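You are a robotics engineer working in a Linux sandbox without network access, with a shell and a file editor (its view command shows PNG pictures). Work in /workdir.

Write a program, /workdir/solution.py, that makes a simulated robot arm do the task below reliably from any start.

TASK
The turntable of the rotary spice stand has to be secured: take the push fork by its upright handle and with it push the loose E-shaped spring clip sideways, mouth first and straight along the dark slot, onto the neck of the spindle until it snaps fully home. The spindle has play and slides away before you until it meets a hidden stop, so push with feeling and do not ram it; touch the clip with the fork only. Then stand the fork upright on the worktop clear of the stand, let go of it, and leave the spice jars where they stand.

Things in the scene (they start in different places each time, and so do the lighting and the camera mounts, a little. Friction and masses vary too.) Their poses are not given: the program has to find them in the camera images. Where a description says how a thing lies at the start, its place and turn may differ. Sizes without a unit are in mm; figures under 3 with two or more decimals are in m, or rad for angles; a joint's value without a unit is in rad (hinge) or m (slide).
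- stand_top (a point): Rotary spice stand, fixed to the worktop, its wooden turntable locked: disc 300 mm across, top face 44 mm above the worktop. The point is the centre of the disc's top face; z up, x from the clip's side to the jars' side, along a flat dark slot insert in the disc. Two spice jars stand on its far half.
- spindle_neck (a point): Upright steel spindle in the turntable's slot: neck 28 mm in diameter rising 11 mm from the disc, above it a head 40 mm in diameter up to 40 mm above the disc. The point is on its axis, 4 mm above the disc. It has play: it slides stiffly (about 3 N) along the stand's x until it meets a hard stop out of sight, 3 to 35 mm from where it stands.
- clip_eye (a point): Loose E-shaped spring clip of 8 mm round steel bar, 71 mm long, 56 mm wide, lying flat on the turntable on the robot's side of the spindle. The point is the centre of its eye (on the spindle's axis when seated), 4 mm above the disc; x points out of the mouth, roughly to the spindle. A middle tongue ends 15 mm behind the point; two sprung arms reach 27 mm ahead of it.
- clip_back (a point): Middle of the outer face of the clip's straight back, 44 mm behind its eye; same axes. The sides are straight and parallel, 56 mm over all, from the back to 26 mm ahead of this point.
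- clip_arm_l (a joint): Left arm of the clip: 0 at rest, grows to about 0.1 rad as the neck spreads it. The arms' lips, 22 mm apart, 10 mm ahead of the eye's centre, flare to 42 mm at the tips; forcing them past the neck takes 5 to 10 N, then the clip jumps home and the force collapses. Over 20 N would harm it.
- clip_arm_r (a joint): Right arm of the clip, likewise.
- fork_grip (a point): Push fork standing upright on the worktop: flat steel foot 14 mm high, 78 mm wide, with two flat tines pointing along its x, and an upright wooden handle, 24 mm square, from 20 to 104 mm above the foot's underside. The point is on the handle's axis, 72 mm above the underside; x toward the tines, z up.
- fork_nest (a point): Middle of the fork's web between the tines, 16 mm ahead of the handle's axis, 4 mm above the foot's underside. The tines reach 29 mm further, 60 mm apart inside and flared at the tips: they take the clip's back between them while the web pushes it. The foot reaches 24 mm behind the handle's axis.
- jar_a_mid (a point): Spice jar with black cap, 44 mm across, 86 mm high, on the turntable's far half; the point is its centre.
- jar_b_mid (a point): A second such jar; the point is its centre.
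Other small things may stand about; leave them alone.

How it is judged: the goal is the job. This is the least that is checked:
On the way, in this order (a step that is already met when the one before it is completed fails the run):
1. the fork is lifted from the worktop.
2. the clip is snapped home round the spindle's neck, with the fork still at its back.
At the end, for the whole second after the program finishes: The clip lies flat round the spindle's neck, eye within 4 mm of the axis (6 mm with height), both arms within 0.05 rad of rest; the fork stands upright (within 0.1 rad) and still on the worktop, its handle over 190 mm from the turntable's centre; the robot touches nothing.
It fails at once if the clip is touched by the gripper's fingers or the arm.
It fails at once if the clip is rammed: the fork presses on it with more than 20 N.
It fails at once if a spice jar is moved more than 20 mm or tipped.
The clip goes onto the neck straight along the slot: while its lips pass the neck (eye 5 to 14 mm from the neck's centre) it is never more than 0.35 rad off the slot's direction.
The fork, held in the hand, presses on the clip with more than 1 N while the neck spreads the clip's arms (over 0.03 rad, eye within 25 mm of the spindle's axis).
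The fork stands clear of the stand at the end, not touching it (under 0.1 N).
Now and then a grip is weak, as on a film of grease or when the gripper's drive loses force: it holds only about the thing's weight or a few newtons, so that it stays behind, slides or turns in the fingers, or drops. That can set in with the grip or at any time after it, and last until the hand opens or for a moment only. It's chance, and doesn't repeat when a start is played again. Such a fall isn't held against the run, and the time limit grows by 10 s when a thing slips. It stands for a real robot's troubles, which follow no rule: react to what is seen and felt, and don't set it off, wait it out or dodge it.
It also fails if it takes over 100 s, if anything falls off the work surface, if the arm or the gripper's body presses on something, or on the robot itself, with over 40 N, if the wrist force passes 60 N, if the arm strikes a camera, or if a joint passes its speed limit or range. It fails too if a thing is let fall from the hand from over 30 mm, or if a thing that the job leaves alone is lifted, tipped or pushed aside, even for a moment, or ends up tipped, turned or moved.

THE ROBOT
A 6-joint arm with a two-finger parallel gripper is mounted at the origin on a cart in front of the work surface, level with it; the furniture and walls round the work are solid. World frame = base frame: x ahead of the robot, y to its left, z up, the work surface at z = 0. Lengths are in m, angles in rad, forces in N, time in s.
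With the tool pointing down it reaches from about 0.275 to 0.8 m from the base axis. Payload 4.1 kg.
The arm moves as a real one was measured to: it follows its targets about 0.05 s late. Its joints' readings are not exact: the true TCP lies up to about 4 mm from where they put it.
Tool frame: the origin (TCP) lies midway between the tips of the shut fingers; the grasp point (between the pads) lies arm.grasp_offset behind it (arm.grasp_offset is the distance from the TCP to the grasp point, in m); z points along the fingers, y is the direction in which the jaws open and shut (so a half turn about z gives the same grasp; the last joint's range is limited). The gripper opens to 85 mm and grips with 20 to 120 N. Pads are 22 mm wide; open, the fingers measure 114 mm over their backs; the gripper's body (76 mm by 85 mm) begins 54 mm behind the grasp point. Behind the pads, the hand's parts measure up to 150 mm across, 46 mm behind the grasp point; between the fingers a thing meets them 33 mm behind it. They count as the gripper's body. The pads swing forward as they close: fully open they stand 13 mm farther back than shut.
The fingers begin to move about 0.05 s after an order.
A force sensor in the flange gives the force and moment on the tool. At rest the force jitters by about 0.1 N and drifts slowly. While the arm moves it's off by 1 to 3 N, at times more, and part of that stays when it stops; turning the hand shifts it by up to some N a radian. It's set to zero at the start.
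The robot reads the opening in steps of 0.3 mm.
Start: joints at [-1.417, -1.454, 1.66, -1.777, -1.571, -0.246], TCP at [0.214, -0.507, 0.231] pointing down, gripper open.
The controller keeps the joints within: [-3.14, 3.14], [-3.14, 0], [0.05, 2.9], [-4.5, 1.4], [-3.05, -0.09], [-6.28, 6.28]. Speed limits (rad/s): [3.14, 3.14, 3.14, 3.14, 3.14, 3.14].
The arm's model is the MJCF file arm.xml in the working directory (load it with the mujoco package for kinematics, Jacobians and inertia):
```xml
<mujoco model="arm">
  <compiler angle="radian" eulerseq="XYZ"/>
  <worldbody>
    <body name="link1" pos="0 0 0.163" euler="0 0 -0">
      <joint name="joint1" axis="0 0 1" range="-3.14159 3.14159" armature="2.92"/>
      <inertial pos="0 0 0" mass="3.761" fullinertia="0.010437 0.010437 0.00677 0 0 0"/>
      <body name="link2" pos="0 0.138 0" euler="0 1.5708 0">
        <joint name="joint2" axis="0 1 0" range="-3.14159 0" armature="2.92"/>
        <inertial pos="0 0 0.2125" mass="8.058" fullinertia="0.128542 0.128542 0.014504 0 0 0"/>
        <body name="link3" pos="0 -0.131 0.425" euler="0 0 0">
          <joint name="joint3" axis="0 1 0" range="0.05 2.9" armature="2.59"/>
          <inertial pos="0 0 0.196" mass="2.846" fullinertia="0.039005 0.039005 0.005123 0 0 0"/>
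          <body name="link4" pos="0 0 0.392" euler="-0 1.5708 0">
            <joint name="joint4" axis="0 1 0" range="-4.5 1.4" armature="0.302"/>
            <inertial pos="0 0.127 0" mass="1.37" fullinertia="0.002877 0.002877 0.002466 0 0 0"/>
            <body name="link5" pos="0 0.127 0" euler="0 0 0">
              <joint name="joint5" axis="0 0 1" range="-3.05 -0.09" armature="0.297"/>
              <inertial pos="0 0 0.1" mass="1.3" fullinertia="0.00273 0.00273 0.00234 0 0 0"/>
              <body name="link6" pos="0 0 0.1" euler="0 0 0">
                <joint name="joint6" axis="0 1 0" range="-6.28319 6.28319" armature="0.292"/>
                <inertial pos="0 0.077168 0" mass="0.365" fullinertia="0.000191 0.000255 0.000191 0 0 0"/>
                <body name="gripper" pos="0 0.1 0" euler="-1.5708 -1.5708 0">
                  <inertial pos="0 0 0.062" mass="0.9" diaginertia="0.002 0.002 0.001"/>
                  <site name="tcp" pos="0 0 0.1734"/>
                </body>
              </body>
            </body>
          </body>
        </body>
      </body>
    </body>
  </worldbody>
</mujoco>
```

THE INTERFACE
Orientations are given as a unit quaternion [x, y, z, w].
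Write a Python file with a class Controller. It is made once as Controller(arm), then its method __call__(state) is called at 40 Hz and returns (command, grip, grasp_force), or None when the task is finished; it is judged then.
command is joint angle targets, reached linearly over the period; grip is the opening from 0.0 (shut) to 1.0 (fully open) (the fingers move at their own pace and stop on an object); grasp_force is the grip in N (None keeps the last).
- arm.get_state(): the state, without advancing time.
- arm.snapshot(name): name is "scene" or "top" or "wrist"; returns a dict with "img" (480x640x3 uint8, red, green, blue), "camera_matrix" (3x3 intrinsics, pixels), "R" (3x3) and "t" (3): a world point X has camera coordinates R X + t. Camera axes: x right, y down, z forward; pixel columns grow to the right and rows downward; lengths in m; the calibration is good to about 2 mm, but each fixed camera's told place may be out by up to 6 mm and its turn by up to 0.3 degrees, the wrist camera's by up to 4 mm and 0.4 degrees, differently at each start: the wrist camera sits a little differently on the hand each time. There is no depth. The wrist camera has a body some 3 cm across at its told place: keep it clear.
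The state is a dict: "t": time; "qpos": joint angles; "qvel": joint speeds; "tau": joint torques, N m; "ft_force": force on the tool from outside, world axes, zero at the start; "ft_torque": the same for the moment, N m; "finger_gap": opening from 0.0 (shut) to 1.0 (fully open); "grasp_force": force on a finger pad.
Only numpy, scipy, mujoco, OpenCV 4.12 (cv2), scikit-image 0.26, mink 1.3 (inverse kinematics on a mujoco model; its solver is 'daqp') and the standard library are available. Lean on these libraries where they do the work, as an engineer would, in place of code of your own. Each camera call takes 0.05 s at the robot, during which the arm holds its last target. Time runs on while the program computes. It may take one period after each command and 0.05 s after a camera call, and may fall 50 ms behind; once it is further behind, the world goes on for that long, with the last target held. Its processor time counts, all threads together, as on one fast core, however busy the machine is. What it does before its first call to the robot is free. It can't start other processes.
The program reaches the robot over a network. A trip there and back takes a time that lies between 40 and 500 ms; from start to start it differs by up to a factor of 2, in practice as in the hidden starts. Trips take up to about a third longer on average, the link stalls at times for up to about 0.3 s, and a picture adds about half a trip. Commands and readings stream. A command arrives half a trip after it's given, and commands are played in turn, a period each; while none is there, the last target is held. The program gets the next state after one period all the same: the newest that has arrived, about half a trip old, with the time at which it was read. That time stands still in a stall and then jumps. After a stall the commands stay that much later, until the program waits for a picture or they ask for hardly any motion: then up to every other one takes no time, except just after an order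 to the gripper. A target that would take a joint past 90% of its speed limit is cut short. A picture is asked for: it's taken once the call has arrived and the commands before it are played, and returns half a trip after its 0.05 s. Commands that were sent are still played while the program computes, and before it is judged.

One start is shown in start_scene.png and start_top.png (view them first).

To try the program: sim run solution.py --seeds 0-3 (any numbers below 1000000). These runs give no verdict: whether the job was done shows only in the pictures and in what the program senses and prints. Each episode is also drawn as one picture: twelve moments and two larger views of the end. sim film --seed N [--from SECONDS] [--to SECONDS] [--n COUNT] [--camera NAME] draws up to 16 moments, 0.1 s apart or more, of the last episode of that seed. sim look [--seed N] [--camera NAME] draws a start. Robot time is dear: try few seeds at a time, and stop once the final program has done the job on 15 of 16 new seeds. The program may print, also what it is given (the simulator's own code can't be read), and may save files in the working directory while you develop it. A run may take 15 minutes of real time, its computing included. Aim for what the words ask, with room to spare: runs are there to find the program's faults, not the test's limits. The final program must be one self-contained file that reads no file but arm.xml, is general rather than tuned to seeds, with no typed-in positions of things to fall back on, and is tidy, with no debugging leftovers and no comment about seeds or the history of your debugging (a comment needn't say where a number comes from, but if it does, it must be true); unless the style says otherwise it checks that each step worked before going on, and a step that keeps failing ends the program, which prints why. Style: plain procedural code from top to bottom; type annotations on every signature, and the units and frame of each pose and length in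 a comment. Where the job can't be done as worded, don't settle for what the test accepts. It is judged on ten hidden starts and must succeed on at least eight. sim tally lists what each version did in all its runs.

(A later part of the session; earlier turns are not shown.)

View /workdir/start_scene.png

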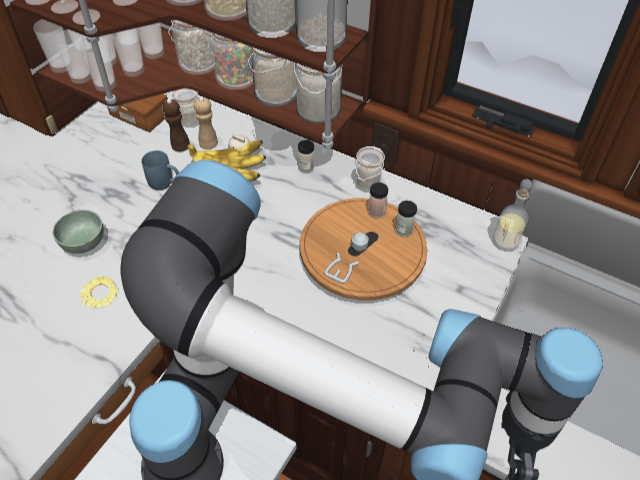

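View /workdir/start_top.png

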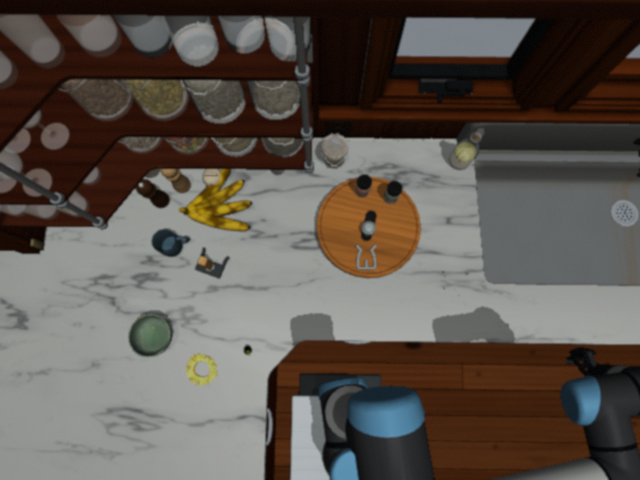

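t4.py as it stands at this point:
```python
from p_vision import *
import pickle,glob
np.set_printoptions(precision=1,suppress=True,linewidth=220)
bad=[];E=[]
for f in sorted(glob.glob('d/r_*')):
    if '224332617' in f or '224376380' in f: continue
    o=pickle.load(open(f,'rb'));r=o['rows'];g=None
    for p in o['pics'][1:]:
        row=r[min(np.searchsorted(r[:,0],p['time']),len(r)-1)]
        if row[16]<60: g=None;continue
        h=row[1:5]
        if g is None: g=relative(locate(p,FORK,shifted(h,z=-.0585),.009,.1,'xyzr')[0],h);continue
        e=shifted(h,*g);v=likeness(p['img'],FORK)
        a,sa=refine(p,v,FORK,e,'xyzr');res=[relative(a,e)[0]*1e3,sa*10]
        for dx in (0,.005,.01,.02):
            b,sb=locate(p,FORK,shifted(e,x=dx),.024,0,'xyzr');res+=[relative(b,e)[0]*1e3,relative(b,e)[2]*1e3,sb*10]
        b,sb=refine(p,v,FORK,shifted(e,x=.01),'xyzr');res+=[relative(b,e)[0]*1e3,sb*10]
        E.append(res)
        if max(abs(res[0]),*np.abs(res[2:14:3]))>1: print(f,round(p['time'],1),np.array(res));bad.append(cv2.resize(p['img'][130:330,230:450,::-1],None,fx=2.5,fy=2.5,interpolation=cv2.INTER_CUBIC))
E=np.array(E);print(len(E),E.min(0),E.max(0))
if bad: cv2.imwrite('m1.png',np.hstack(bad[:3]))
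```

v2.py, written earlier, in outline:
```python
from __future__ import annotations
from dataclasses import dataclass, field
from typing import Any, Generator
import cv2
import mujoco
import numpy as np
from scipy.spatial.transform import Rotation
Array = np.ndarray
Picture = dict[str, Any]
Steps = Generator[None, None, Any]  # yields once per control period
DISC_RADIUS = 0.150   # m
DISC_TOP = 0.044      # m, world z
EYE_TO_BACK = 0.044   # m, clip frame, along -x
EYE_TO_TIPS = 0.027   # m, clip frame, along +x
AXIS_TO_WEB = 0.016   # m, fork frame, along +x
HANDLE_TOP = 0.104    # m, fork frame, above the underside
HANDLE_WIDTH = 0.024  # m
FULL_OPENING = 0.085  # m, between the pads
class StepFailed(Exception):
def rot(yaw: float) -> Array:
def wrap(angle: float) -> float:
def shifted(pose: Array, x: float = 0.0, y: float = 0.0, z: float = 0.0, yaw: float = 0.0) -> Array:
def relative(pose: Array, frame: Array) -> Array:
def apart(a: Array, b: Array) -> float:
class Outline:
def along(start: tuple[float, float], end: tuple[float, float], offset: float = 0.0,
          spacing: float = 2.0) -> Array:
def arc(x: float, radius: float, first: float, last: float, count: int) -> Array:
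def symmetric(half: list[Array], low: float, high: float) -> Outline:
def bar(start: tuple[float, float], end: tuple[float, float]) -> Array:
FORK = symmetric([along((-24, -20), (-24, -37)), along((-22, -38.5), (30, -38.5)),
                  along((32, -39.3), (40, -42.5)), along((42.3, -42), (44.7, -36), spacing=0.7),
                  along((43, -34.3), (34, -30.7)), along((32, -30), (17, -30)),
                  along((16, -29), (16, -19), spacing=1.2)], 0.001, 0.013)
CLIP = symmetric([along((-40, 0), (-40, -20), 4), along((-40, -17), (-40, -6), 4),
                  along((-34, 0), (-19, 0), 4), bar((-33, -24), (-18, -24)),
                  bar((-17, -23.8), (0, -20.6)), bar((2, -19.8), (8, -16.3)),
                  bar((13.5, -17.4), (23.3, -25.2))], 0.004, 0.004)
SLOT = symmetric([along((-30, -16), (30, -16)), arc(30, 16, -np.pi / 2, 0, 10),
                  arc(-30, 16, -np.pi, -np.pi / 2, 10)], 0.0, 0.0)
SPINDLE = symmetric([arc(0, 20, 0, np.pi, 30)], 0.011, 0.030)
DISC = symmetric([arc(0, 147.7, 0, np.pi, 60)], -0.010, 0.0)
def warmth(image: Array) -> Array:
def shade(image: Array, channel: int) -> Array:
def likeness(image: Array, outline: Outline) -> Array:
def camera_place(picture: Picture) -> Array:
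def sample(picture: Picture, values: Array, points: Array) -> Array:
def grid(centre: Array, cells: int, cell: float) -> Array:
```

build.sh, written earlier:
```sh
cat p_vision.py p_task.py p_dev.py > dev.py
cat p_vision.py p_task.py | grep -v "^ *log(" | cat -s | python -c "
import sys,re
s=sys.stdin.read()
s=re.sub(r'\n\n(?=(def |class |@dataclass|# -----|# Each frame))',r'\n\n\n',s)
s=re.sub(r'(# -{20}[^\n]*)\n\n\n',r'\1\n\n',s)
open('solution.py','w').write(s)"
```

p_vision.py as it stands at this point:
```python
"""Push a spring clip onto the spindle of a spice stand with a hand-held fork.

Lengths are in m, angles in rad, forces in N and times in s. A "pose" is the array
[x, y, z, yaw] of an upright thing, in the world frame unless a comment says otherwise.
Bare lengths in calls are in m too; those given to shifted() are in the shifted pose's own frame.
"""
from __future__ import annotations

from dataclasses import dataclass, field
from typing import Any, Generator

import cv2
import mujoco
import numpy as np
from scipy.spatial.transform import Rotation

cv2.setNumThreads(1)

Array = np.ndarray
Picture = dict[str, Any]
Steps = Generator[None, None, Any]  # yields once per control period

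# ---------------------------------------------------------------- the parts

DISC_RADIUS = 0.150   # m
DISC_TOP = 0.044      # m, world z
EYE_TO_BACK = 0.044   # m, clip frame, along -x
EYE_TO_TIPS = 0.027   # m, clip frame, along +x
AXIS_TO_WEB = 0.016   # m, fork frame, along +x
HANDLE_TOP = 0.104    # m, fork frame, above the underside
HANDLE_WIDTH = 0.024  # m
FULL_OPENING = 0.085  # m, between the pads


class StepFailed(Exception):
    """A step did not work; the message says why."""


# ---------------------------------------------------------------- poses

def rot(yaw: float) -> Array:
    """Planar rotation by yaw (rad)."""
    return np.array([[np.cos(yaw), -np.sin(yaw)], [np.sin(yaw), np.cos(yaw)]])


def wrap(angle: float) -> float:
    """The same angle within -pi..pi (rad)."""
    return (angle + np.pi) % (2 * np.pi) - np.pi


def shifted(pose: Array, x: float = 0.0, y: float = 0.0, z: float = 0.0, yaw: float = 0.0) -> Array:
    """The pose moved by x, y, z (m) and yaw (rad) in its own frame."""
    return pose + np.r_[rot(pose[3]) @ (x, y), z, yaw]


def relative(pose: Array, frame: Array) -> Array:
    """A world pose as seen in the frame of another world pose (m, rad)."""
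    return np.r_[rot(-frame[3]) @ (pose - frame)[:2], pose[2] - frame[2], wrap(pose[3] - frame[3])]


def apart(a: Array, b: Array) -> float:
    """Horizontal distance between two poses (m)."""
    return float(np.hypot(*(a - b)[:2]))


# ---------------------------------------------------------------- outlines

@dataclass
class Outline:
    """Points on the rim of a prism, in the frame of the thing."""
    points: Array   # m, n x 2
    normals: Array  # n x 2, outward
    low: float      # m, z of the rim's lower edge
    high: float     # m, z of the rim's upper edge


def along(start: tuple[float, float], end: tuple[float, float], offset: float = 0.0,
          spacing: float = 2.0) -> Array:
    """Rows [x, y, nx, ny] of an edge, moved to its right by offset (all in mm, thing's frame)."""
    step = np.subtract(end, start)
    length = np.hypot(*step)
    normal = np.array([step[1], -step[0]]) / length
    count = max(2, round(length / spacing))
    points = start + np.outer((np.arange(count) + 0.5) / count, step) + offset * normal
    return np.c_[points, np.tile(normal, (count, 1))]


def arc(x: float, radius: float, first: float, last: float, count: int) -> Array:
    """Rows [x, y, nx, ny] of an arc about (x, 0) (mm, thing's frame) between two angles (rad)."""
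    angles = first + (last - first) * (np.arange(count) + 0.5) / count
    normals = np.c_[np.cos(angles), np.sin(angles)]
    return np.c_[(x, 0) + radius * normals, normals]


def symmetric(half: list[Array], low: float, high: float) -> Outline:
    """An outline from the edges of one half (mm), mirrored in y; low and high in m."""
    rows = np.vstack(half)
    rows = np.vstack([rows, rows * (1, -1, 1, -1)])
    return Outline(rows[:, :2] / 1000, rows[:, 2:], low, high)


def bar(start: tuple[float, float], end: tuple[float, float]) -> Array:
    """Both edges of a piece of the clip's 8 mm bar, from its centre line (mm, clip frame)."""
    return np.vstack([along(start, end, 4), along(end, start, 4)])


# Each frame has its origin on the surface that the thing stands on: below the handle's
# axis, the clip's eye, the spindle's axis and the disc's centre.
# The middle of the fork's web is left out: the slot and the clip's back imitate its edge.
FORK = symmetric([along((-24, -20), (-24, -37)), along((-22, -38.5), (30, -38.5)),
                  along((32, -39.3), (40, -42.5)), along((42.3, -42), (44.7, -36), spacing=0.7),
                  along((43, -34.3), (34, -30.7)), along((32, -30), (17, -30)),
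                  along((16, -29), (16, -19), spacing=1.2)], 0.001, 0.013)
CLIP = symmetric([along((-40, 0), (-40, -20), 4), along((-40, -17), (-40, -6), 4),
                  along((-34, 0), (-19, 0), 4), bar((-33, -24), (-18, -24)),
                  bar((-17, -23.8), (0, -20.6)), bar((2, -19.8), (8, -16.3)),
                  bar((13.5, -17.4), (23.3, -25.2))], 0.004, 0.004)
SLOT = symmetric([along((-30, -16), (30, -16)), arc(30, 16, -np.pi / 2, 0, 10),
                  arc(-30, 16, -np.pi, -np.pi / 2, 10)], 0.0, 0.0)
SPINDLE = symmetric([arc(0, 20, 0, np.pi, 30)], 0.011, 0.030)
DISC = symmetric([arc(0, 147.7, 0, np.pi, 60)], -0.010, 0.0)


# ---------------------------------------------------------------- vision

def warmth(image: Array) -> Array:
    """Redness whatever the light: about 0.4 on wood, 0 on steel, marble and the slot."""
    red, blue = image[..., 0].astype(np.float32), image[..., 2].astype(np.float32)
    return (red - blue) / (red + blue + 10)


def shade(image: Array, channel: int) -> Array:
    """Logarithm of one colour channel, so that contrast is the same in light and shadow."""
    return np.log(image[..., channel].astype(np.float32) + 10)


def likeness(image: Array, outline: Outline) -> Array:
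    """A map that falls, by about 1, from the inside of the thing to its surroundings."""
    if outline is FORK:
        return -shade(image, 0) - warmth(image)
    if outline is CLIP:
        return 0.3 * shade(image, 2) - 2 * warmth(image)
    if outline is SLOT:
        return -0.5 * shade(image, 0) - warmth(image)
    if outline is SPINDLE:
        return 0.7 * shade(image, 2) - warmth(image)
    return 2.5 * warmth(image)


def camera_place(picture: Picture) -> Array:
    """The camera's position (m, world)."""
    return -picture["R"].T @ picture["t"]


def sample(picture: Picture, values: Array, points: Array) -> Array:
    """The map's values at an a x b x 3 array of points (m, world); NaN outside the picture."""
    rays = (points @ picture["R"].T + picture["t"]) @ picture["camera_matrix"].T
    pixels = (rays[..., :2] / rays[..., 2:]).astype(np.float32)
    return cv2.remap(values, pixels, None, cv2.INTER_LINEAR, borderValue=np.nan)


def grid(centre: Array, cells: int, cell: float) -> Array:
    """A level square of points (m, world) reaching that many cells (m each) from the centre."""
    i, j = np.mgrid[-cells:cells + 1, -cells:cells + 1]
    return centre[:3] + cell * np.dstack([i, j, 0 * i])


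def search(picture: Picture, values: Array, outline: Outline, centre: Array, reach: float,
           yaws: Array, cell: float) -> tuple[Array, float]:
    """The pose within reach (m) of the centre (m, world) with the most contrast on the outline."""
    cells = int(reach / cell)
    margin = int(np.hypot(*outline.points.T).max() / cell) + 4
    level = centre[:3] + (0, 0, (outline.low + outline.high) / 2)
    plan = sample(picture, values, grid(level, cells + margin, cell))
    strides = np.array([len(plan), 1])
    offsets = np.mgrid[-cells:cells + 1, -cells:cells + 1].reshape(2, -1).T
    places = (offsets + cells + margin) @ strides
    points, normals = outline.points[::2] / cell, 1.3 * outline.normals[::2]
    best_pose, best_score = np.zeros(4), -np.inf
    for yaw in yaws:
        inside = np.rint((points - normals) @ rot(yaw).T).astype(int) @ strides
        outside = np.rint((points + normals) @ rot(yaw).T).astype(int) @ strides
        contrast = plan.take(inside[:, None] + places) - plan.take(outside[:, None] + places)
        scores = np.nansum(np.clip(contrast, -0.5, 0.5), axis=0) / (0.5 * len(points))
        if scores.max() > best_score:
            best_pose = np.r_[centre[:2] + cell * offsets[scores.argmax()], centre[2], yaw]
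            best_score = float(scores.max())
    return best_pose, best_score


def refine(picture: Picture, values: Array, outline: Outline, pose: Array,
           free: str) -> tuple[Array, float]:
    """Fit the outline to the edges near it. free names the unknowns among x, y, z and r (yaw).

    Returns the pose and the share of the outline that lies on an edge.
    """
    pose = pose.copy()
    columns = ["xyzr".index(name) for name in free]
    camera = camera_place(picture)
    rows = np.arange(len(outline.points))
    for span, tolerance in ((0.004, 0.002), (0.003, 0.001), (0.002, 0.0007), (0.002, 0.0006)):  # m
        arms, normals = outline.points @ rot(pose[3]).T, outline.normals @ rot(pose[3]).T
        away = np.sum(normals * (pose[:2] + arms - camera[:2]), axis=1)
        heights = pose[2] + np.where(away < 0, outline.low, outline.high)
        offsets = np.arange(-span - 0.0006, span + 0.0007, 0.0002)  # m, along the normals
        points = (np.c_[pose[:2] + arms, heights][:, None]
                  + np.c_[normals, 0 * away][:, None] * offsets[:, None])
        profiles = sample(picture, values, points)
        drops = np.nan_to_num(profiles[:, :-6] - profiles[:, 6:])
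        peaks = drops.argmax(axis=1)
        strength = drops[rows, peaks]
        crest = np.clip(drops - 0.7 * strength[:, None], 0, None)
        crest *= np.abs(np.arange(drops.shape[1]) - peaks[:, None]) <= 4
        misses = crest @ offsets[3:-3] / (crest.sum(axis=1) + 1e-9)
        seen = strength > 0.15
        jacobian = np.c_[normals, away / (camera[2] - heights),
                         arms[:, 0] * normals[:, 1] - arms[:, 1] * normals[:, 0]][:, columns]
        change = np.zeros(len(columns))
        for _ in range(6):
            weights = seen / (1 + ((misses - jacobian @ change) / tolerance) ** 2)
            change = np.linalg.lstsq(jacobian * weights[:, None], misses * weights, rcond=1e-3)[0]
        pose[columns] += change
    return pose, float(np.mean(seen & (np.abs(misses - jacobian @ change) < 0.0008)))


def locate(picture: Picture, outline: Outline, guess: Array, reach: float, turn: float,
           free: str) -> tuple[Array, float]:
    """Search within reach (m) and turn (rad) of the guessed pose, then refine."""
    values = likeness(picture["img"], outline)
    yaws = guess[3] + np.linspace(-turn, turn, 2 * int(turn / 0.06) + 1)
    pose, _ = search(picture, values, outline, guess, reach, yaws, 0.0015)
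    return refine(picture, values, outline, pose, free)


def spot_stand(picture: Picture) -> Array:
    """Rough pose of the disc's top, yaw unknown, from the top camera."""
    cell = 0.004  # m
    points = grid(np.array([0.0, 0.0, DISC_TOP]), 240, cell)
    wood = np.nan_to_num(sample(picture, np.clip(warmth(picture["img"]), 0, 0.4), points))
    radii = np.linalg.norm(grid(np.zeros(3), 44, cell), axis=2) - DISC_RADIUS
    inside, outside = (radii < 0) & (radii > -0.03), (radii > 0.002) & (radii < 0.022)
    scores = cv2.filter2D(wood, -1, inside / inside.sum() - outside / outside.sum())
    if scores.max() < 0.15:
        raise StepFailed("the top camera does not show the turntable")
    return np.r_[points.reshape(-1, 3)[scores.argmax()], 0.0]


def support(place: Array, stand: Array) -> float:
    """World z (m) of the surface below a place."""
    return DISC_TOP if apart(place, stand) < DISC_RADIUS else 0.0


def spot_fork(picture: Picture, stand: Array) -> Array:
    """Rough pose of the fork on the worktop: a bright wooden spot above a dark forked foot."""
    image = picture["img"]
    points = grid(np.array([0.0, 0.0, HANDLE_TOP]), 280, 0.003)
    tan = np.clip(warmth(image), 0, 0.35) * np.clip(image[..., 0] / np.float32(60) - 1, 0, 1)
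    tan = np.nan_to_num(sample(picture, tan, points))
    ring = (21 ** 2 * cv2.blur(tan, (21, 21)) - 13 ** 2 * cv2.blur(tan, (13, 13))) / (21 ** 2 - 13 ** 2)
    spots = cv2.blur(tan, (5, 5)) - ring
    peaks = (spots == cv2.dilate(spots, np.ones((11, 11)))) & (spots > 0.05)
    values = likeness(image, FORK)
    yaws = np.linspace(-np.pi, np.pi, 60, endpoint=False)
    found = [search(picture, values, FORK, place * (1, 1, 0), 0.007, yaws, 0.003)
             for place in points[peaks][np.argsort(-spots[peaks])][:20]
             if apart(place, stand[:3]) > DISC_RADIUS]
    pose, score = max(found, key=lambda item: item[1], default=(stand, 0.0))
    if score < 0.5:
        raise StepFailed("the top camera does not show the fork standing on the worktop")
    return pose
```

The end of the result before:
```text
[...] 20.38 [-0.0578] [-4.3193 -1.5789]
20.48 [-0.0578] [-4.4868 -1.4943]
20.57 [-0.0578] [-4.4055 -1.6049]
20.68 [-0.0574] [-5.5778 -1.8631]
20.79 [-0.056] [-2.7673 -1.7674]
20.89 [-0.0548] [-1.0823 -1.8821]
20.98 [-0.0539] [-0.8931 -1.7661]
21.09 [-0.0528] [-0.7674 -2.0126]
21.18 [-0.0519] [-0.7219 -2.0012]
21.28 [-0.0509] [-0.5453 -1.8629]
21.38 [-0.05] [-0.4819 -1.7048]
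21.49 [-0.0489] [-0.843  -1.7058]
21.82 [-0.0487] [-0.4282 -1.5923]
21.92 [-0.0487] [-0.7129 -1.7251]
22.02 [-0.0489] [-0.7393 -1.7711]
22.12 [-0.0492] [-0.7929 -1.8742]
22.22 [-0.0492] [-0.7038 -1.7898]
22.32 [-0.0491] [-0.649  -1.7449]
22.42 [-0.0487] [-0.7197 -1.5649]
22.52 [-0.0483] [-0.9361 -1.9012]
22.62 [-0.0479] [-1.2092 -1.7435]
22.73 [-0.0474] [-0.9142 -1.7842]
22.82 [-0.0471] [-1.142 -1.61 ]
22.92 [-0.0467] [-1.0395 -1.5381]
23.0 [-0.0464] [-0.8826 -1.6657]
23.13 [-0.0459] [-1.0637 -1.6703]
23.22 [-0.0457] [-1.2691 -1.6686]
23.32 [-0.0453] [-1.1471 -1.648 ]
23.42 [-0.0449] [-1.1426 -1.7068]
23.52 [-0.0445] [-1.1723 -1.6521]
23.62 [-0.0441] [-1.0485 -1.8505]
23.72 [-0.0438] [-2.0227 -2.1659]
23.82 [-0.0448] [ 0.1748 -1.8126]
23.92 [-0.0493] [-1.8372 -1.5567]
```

```bash
cd /workdir; cat > t5.py <<'E'
from p_vision import *
import pickle,glob
np.set_printoptions(precision=1,suppress=True,linewidth=200)
WEB=symmetric([along((-22,-38.5),(30,-38.5)),along((32,-30),(17,-30)),along((16,-29),(16,0))],.001,.013)
A=[]
for f in sorted(glob.glob('d/r_*')):
    o=pickle.load(open(f,'rb'))
    for p in o['pics'][2:5]:
        v=likeness(p['img'],FORK);g=at=p['hand'].copy();g[2]=g[2]-.0585 if g[2]<.128 else 0.002
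        k,s=locate(p,FORK,g,.025,.1,'xyzr');k,s=refine(p,v,WEB,k,'xyzr')
        if s<.8: continue
        C=camera_place(p);a,n=FORK.points@rot(k[3]).T,FORK.normals@rot(k[3]).T
        aw=np.sum(n*(k[:2]+a-C[:2]),1);h=k[2]+np.where(aw<0,FORK.low,FORK.high);off=np.arange(-.004,.0041,.0002)
        pr=sample(p,v,np.c_[k[:2]+a,h][:,None]+np.c_[n,0*aw][:,None]*off[:,None]);d=pr[:,:-6]-pr[:,6:]
        A.append(np.where(d.max(1)>.15,off[3:-3][d.argmax(1)]*1e3,np.nan))
m=np.nanmedian(A,0);N=len(m)//2;print(len(A))
for i in range(N): print(FORK.points[i]*1e3,FORK.normals[i],m[[i,i+N]])
E
python t5.py 2>/dev/null
```

```text
39
[-24.  -21.1] [-1.  0.] [nan -1.]
[-24.  -23.2] [-1.  0.] [-2. -1.]
[-24.  -25.3] [-1.  0.] [-3.4 -0.8]
[-24.  -27.4] [-1.  0.] [-0.7 -1.2]
[-24.  -29.6] [-1.  0.] [ 2.  -1.6]
[-24.  -31.7] [-1.  0.] [-1.2 -1.8]
[-24.  -33.8] [-1.  0.] [-1.4 -1.8]
[-24.  -35.9] [-1.  0.] [-1.8 -2. ]
[-21.  -38.5] [ 0. -1.] [-0.4 -0.8]
[-19.  -38.5] [ 0. -1.] [ 0.  -0.2]
[-17.  -38.5] [ 0. -1.] [-0.2  0. ]
[-15.  -38.5] [ 0. -1.] [-0.2  0. ]
[-13.  -38.5] [ 0. -1.] [-0.1  0. ]
[-11.  -38.5] [ 0. -1.] [-0.2  0. ]
[ -9.  -38.5] [ 0. -1.] [-0.2  0. ]
[ -7.  -38.5] [ 0. -1.] [-0.2 -0.2]
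[ -5.  -38.5] [ 0. -1.] [-0.2  0. ]
[ -3.  -38.5] [ 0. -1.] [-0.2  0. ]
[ -1.  -38.5] [ 0. -1.] [-0.2  0. ]
[  1.  -38.5] [ 0. -1.] [-0.2  0. ]
[  3.  -38.5] [ 0. -1.] [-0.2  0. ]
[  5.  -38.5] [ 0. -1.] [-0.2  0. ]
[  7.  -38.5] [ 0. -1.] [-0.2  0. ]
[  9.  -38.5] [ 0. -1.] [-0.2  0. ]
[ 11.  -38.5] [ 0. -1.] [-0.2  0. ]
[ 13.  -38.5] [ 0. -1.] [-0.2  0. ]
[ 15.  -38.5] [ 0. -1.] [-0.4 -0.2]
[ 17.  -38.5] [ 0. -1.] [0. 0.]
[ 19.  -38.5] [ 0. -1.] [0.2 0.2]
[ 21.  -38.5] [ 0. -1.] [0.2 0.2]
[ 23.  -38.5] [ 0. -1.] [0.2 0.2]
[ 25.  -38.5] [ 0. -1.] [0.2 0.2]
[ 27.  -38.5] [ 0. -1.] [0.2 0.2]
[ 29.  -38.5] [ 0. -1.] [0.2 0.2]
[ 33.  -39.7] [-0.4 -0.9] [-1.4 -1.2]
[ 35.  -40.5] [-0.4 -0.9] [-1.4 -1.4]
[ 37.  -41.3] [-0.4 -0.9] [-1.4 -1.2]
[ 39.  -42.1] [-0.4 -0.9] [-1.4 -1.4]
[ 42.4 -41.7] [ 0.9 -0.4] [2.2 1.4]
[ 42.7 -41. ] [ 0.9 -0.4] [2.2 1.8]
[ 43.  -40.3] [ 0.9 -0.4] [2.2 1.8]
[ 43.2 -39.7] [ 0.9 -0.4] [2.2 1.8]
[ 43.5 -39. ] [ 0.9 -0.4] [2. 2.]
[ 43.8 -38.3] [ 0.9 -0.4] [2. 2.]
[ 44.  -37.7] [ 0.9 -0.4] [2. 2.]
[ 44.3 -37. ] [ 0.9 -0.4] [2.  1.8]
[ 44.6 -36.3] [ 0.9 -0.4] [1.8 1.4]
[ 42.1 -33.9] [0.4 0.9] [-0.2  0. ]
[ 40.3 -33.2] [0.4 0.9] [-0.2  0. ]
[ 38.5 -32.5] [0.4 0.9] [-0.2  0. ]
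[ 36.7 -31.8] [0.4 0.9] [-0.4  0. ]
[ 34.9 -31.1] [0.4 0.9] [-0.6 -0.2]
[ 31.1 -30. ] [0. 1.] [-0.6  0. ]
[ 29.2 -30. ] [0. 1.] [-0.6  0. ]
[ 27.3 -30. ] [0. 1.] [-0.6  0. ]
[ 25.4 -30. ] [0. 1.] [-0.6  0. ]
[ 23.6 -30. ] [0. 1.] [-0.6  0. ]
[ 21.7 -30. ] [0. 1.] [-0.6  0. ]
[ 19.8 -30. ] [0. 1.] [-0.6  0. ]
[ 17.9 -30. ] [0. 1.] [-0.6  0. ]
[ 16.  -28.4] [1. 0.] [0. 0.]
[ 16.  -27.1] [1. 0.] [0. 0.]
[ 16.  -25.9] [1. 0.] [ 0.  -0.2]
[ 16.  -24.6] [1. 0.] [0. 0.]
[ 16.  -23.4] [1. 0.] [ 0.  -0.2]
[ 16.  -22.1] [1. 0.] [0. 0.]
[ 16.  -20.9] [1. 0.] [0. 0.]
[ 16.  -19.6] [1. 0.] [0. 0.]
```

```bash
cd /workdir; python - <<'E'
s=open('p_vision.py').read()
a=s.index("FORK = ");b=s.index("CLIP = ")
s=s[:a]+'''FORK = symmetric([along((-22.3, -22), (-22.3, -36)), along((-20, -38.5), (30, -38.5)),
                  along((33, -38.2), (42, -41.8)), along((44.3, -42), (46.4, -36.8), spacing=0.7),
                  along((44, -34.7), (34, -30.8)), along((32, -30.2), (17, -30.2)),
                  along((16, -29), (16, -19), spacing=1.2)], 0.001, 0.013)
'''+s[b:]
open('p_vision.py','w').write(s)
E
python t4.py;  sed 's/^    pose, score = max(found/    print(sorted([round(f[1],2) for f in found])[::-1][:2],end=" ")\n&/' p_vision.py > v2.py; python - <<'E'
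from v2 import *
import pickle,glob
np.set_printoptions(precision=4,suppress=True)
for f in sorted(glob.glob('d/r_*')):
    o=pickle.load(open(f,'rb'));p=o['pics'][0];s=spot_stand(p);k=spot_fork(p,s);print(locate(o['pics'][2],FORK,k,.025,.3,'xyzr'))
E
sh build.sh; sim run dev.py --seeds 12-13 | grep -E "peaks|Done|d/r_|At |Stop|touch|final|put|Clip"
```

```text
78 [-0.6  8.9 -0.6 -0.5  8.9 -0.6 -0.5  8.9 -0.6 -0.5  8.9 -0.6 -0.5  8.9 -0.1  3.9] [ 0.2  9.3  0.2  0.4  9.3  0.2  0.4  9.3  0.2  0.4  9.3  0.2  0.4  9.3 14.   9.3]
[0.81, 0.43] (array([0.4171, 0.416 , 0.0022, 0.041 ]), 0.9090909090909091)
[0.82, 0.43] (array([ 0.4915,  0.3045,  0.0022, -0.4265]), 0.9393939393939394)
[0.92, 0.44] (array([ 0.4913,  0.2602,  0.0011, -0.0398]), 0.9772727272727273)
[0.98, 0.5] (array([0.5181, 0.2835, 0.0027, 0.7095]), 0.9848484848484849)
[0.96, 0.47] (array([ 0.5846,  0.2045, -0.0001, -0.1972]), 0.9772727272727273)
[0.95, 0.44] (array([ 0.4355,  0.3155, -0.0017,  0.8172]), 0.9696969696969697)
[0.89, 0.35] (array([ 0.5226,  0.2066,  0.0039, -0.3785]), 0.9848484848484849)
[0.91, 0.48] (array([ 0.4895,  0.3379,  0.0022, -0.1623]), 0.9772727272727273)
[0.88, 0.47] (array([ 0.5284,  0.2467,  0.0005, -0.2808]), 0.9924242424242424)
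[0.95, 0.39] (array([0.5497, 0.23  , 0.0027, 0.0343]), 0.9772727272727273)
[0.95, 0.39] (array([ 0.3842,  0.2901, -0.0008,  0.4671]), 0.9848484848484849)
[0.9, 0.49] (array([ 0.408 ,  0.2964,  0.0017, -0.44  ]), 1.0)
[0.96, 0.47] (array([ 0.5846,  0.2045, -0.0002, -0.1963]), 0.9772727272727273)
seed 12: ran (32.21 s, 0.13 s of it while the program computed)
  peaks (forces smoothed over 0.04 s; joint_speed as a share of its limit): {'wrist_N': 9.99, 'joint_speed': 0.39}
    13.5 touch True 0.0004
    23.1 final [ 0.0012 -0.      0.      0.    ]
    Clip home, its eye 0.9 mm from the spindle's axis.
    28.8 put [0.     0.     0.0001 0.    ]
    Done: the fork stands 319 mm from the turntable's centre.
    d/r_224892051.pkl
seed 13: ran (30.69 s, 0.12 s of it while the program computed)
  peaks (forces smoothed over 0.04 s; joint_speed as a share of its limit): {'wrist_N': 7.99, 'joint_speed': 0.36}
    14.9 touch True 0.0005
    21.2 final [ 0.0015 -0.      0.      0.    ]
    Clip home, its eye 1.1 mm from the spindle's axis.
    27.6 put [ 0.      0.      0.0002 -0.    ]
    Done: the fork stands 329 mm from the turntable's centre.
    d/r_224890707.pkl
```

```bash
cd /workdir; sim run solution.py --seeds 200-207 | grep -v printed
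```

```text
seed 200: ran (56.73 s, 0.17 s of it while the program computed)
  peaks (forces smoothed over 0.04 s; joint_speed as a share of its limit): {'wrist_N': 8.17, 'joint_speed': 0.41}
    At 7.9 s the fingers have no firm hold of the handle.
    At 19.4 s the fingers have no firm hold of the handle.
    Clip home, its eye 1.0 mm from the spindle's axis.
    Done: the fork stands 574 mm from the turntable's centre.
seed 201: ran (35.11 s, 0.12 s of it while the program computed)
  peaks (forces smoothed over 0.04 s; joint_speed as a share of its limit): {'wrist_N': 7.38, 'joint_speed': 0.35}
    Clip home, its eye 1.0 mm from the spindle's axis.
    Done: the fork stands 622 mm from the turntable's centre.
seed 202: ran (31.83 s, 0.06 s of it while the program computed)
  peaks (forces smoothed over 0.04 s; joint_speed as a share of its limit): {'wrist_N': 8.06, 'joint_speed': 0.37}
    Clip home, its eye 0.9 mm from the spindle's axis.
    Done: the fork stands 376 mm from the turntable's centre.
seed 203: ran (32.4 s, 0.12 s of it while the program computed)
  peaks (forces smoothed over 0.04 s; joint_speed as a share of its limit): {'wrist_N': 10.0, 'joint_speed': 0.38}
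    Clip home, its eye 1.1 mm from the spindle's axis.
    Done: the fork stands 385 mm from the turntable's centre.
seed 204: ran (34.14 s, 0.05 s of it while the program computed)
  peaks (forces smoothed over 0.04 s; joint_speed as a share of its limit): {'wrist_N': 10.36, 'joint_speed': 0.38}
    Clip home, its eye 0.9 mm from the spindle's axis.
    Done: the fork stands 453 mm from the turntable's centre.
seed 205: ran (47.64 s, 0.11 s of it while the program computed)
  peaks (forces smoothed over 0.04 s; joint_speed as a share of its limit): {'wrist_N': 14.43, 'joint_speed': 0.38}
    At 18.2 s the fork has moved in the hand.
    Clip home, its eye 0.9 mm from the spindle's axis.
    Done: the fork stands 383 mm from the turntable's centre.
seed 206: ran (35.61 s, 0.06 s of it while the program computed)
  peaks (forces smoothed over 0.04 s; joint_speed as a share of its limit): {'wrist_N': 7.75, 'joint_speed': 0.36}
    Clip home, its eye 1.0 mm from the spindle's axis.
    Done: the fork stands 554 mm from the turntable's centre.
seed 207: ran (35.56 s, 0.11 s of it while the program computed)
  peaks (forces smoothed over 0.04 s; joint_speed as a share of its limit): {'wrist_N': 10.1, 'joint_speed': 0.44}
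    Clip home, its eye 1.1 mm from the spindle's axis.
    Done: the fork stands 610 mm from the turntable's centre.
seed 200 drawn, picture: /workdir/pics/film_39_200.png
seed 201 drawn, picture: /workdir/pics/film_39_201.png
seed 202 drawn, picture: /workdir/pics/film_39_202.png
seed 203 drawn, picture: /workdir/pics/film_39_203.png
seed 204 drawn, picture: /workdir/pics/film_39_204.png
seed 205 drawn, picture: /workdir/pics/film_39_205.png
seed 206 drawn, picture: /workdir/pics/film_39_206.png
seed 207 drawn, picture: /workdir/pics/film_39_207.png
8 run
```

```bash
cd /workdir; sim film --seed 205 --from 14 --to 23 --n 16 --camera wrist; sim run solution.py --seeds 208-215 | grep -v printed; cp $(ls -t pics/part_*205* | head -1) m2.png
```

View /workdir/m2.png

```text
picture: /workdir/pics/part_1_205.png
seed 208: ran (34.73 s, 0.07 s of it while the program computed)
  peaks (forces smoothed over 0.04 s; joint_speed as a share of its limit): {'wrist_N': 8.64, 'joint_speed': 0.36}
    Clip home, its eye 1.0 mm from the spindle's axis.
    Done: the fork stands 530 mm from the turntable's centre.
seed 209: ran (32.04 s, 0.12 s of it while the program computed)
  peaks (forces smoothed over 0.04 s; joint_speed as a share of its limit): {'wrist_N': 9.34, 'joint_speed': 0.41}
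    Clip home, its eye 1.0 mm from the spindle's axis.
    Done: the fork stands 434 mm from the turntable's centre.
seed 210: ran (31.13 s, 0.12 s of it while the program computed)
  peaks (forces smoothed over 0.04 s; joint_speed as a share of its limit): {'wrist_N': 8.65, 'joint_speed': 0.37}
    Clip home, its eye 1.0 mm from the spindle's axis.
    Done: the fork stands 290 mm from the turntable's centre.
seed 211: ran (33.01 s, 0.12 s of it while the program computed)
  peaks (forces smoothed over 0.04 s; joint_speed as a share of its limit): {'wrist_N': 8.62, 'joint_speed': 0.4}
    Clip home, its eye 1.0 mm from the spindle's axis.
    Done: the fork stands 499 mm from the turntable's centre.
seed 212: ran (33.96 s, 0.05 s of it while the program computed)
  peaks (forces smoothed over 0.04 s; joint_speed as a share of its limit): {'wrist_N': 7.75, 'joint_speed': 0.44}
    Clip home, its eye 0.8 mm from the spindle's axis.
    Done: the fork stands 494 mm from the turntable's centre.
seed 213: ran (32.82 s, 0.05 s of it while the program computed)
  peaks (forces smoothed over 0.04 s; joint_speed as a share of its limit): {'wrist_N': 9.0, 'joint_speed': 0.38}
    Clip home, its eye 1.0 mm from the spindle's axis.
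    Done: the fork stands 537 mm from the turntable's centre.
seed 214: ran (30.47 s, 0.06 s of it while the program computed)
  peaks (forces smoothed over 0.04 s; joint_speed as a share of its limit): {'wrist_N': 10.68, 'joint_speed': 0.42}
    Clip home, its eye 0.9 mm from the spindle's axis.
    Done: the fork stands 223 mm from the turntable's centre.
seed 215: ran (35.83 s, 0.05 s of it while the program computed)
  peaks (forces smoothed over 0.04 s; joint_speed as a share of its limit): {'wrist_N': 10.25, 'joint_speed': 0.4}
    Clip home, its eye 0.6 mm from the spindle's axis.
    Done: the fork stands 580 mm from the turntable's centre.
seed 208 drawn, picture: /workdir/pics/film_47_208.png
seed 209 drawn, picture: /workdir/pics/film_47_209.png
seed 210 drawn, picture: /workdir/pics/film_47_210.png
seed 211 drawn, picture: /workdir/pics/film_47_211.png
seed 212 drawn, picture: /workdir/pics/film_47_212.png
seed 213 drawn, picture: /workdir/pics/film_47_213.png
seed 214 drawn, picture: /workdir/pics/film_47_214.png
seed 215 drawn, picture: /workdir/pics/film_47_215.png
8 run
```

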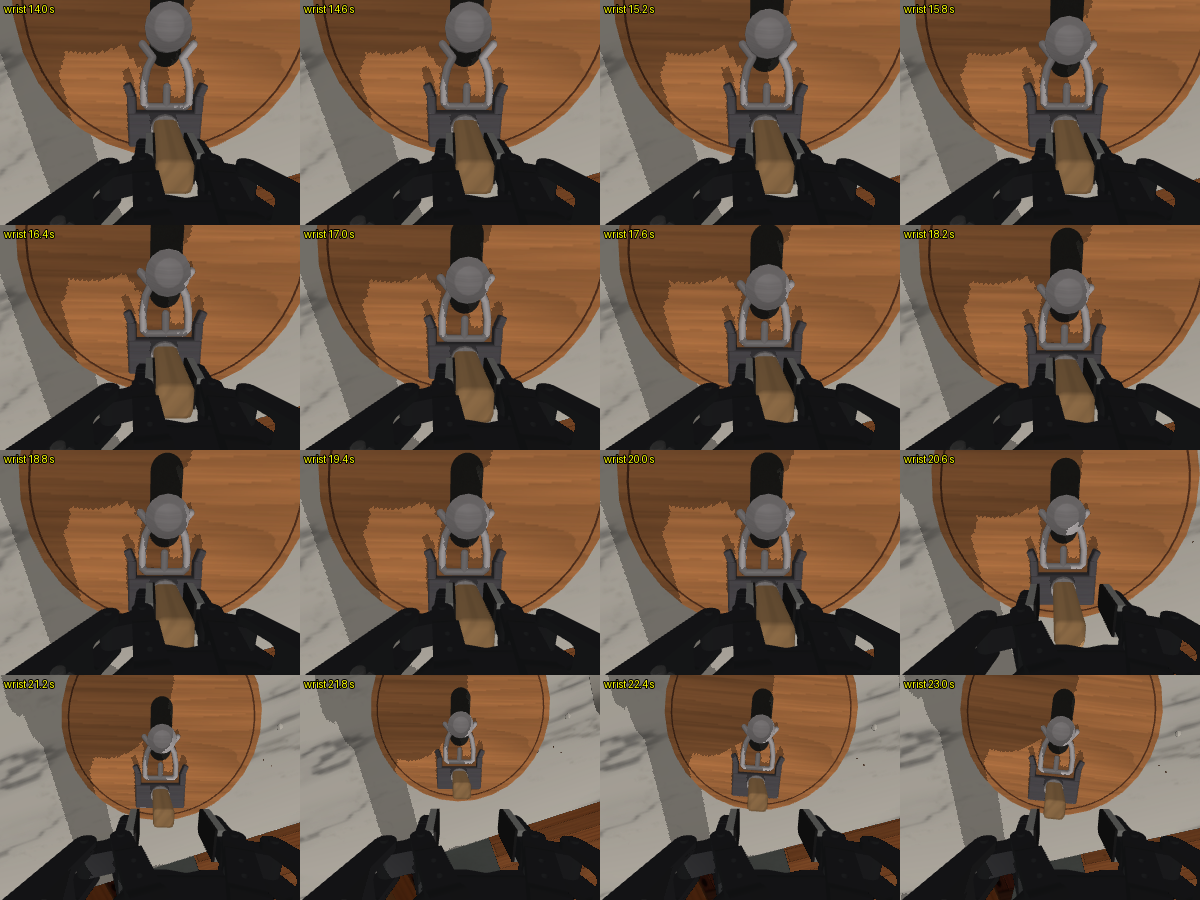

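```bash
cd /workdir; python - <<'E'
import cv2,glob,numpy as np
L=[]
for s in range(200,216):
    im=cv2.imread(glob.glob(f'pics/film_*_{s}.png')[0])[675:]
    a=cv2.resize(im[:,150:500],(180,232));b=cv2.resize(im[120:330,600+200:600+480],(309,232),interpolation=cv2.INTER_CUBIC)
    L.append(cv2.putText(np.hstack([a,b]),str(s),(5,225),0,.6,(0,255,0),2))
cv2.imwrite('m1.png',np.vstack([np.hstack(L[i:i+4]) for i in range(0,16,4)]))
E
sim tally | cut -c1-220 | tail -40; grep -nE "log\(|DEBUG|seed|pickle" solution.py; awk 'length>110' solution.py; head -50 solution.py
```

View /workdir/m1.png

```text
version 1, probe0.py: 2 runs, on seeds 0-1; peak wrist force 0 N, highest fall 0 mm, largest shift of a thing to be left alone 0 mm
version 2, probe1.py: 4 runs, on seeds 0-1,9,11; peak wrist force 6 N, highest fall 0 mm, largest shift of a thing to be left alone 0 mm
version 3, dev.py: 2 runs, on seeds 0-1; peak wrist force 12 N, highest fall 0 mm, largest shift of a thing to be left alone 0 mm
version 4, dev.py: 4 runs, on seeds 2-5; peak wrist force 14 N, highest fall 0 mm, largest shift of a thing to be left alone 0 mm
version 5, inj.py: 1 runs, on seeds 6; peak wrist force 16 N, highest fall 32 mm, largest shift of a thing to be left alone 0 mm
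version 6, inj.py: 1 runs, on seeds 7; peak wrist force 7 N, highest fall 48 mm, largest shift of a thing to be left alone 0 mm
version 7, dev.py: 4 runs, on seeds 8-11; peak wrist force 13 N, highest fall 0 mm, largest shift of a thing to be left alone 0 mm
version 8, solution.py: 10 runs, on seeds 100-109; peak wrist force 11 N, highest fall 0 mm, largest shift of a thing to be left alone 0 mm
version 9, dev.py: 1 runs, on seeds 5; peak wrist force 8 N, highest fall 0 mm, largest shift of a thing to be left alone 0 mm
version 10, dev.py: 2 runs, on seeds 12-13; peak wrist force 10 N, highest fall 0 mm, largest shift of a thing to be left alone 0 mm
version 11, solution.py as it stands: 16 runs, on seeds 200-215; peak wrist force 14 N, highest fall 1 mm, largest shift of a thing to be left alone 0 mm
135:    return np.log(image[..., channel].astype(np.float32) + 10)
"""Push a spring clip onto the spindle of a spice stand with a hand-held fork.

Lengths are in m, angles in rad, forces in N and times in s. A "pose" is the array
[x, y, z, yaw] of an upright thing, in the world frame unless a comment says otherwise.
Bare lengths in calls are in m too; those given to shifted() are in the shifted pose's own frame.
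"""
from __future__ import annotations

from dataclasses import dataclass, field
from typing import Any, Generator

import cv2
import mujoco
import numpy as np
from scipy.spatial.transform import Rotation

cv2.setNumThreads(1)

Array = np.ndarray
Picture = dict[str, Any]
Steps = Generator[None, None, Any]  # yields once per control period


# ---------------------------------------------------------------- the parts

DISC_RADIUS = 0.150   # m
DISC_TOP = 0.044      # m, world z
EYE_TO_BACK = 0.044   # m, clip frame, along -x
EYE_TO_TIPS = 0.027   # m, clip frame, along +x
AXIS_TO_WEB = 0.016   # m, fork frame, along +x
HANDLE_TOP = 0.104    # m, fork frame, above the underside
HANDLE_WIDTH = 0.024  # m
FULL_OPENING = 0.085  # m, between the pads


class StepFailed(Exception):
    """A step did not work; the message says why."""


# ---------------------------------------------------------------- poses

def rot(yaw: float) -> Array:
    """Planar rotation by yaw (rad)."""
    return np.array([[np.cos(yaw), -np.sin(yaw)], [np.sin(yaw), np.cos(yaw)]])


def wrap(angle: float) -> float:
    """The same angle within -pi..pi (rad)."""
    return (angle + np.pi) % (2 * np.pi) - np.pi
```

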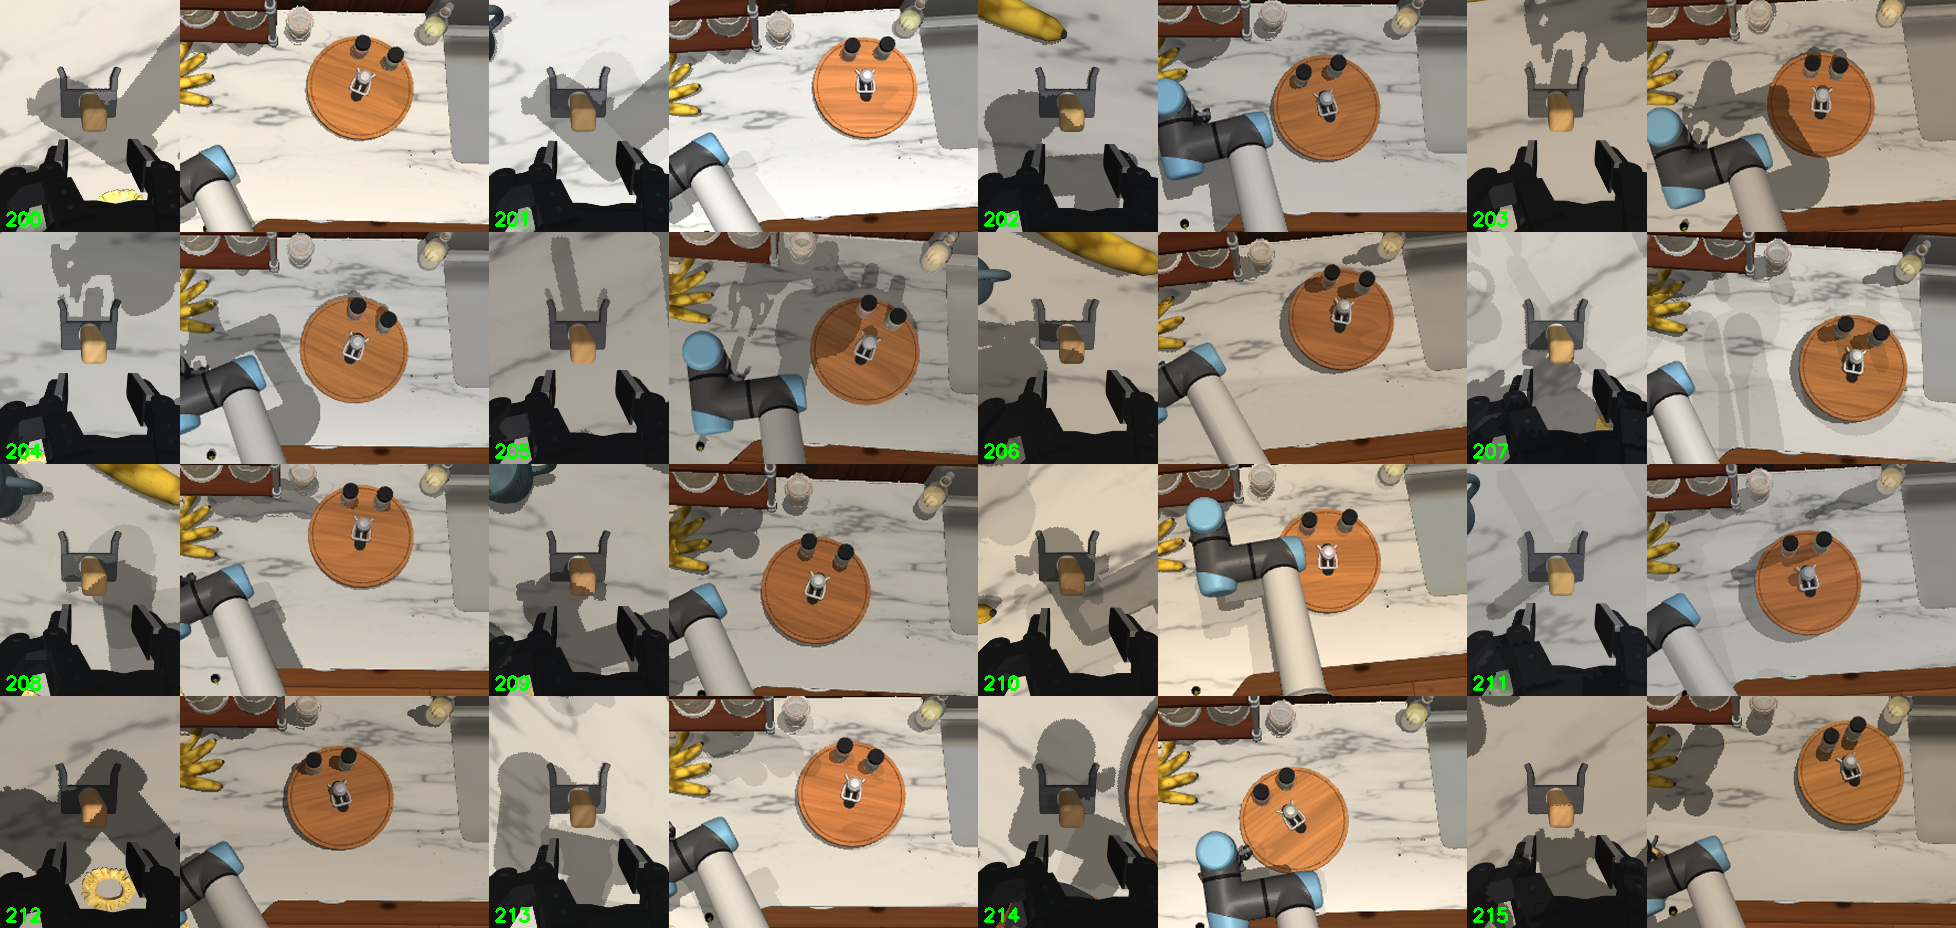

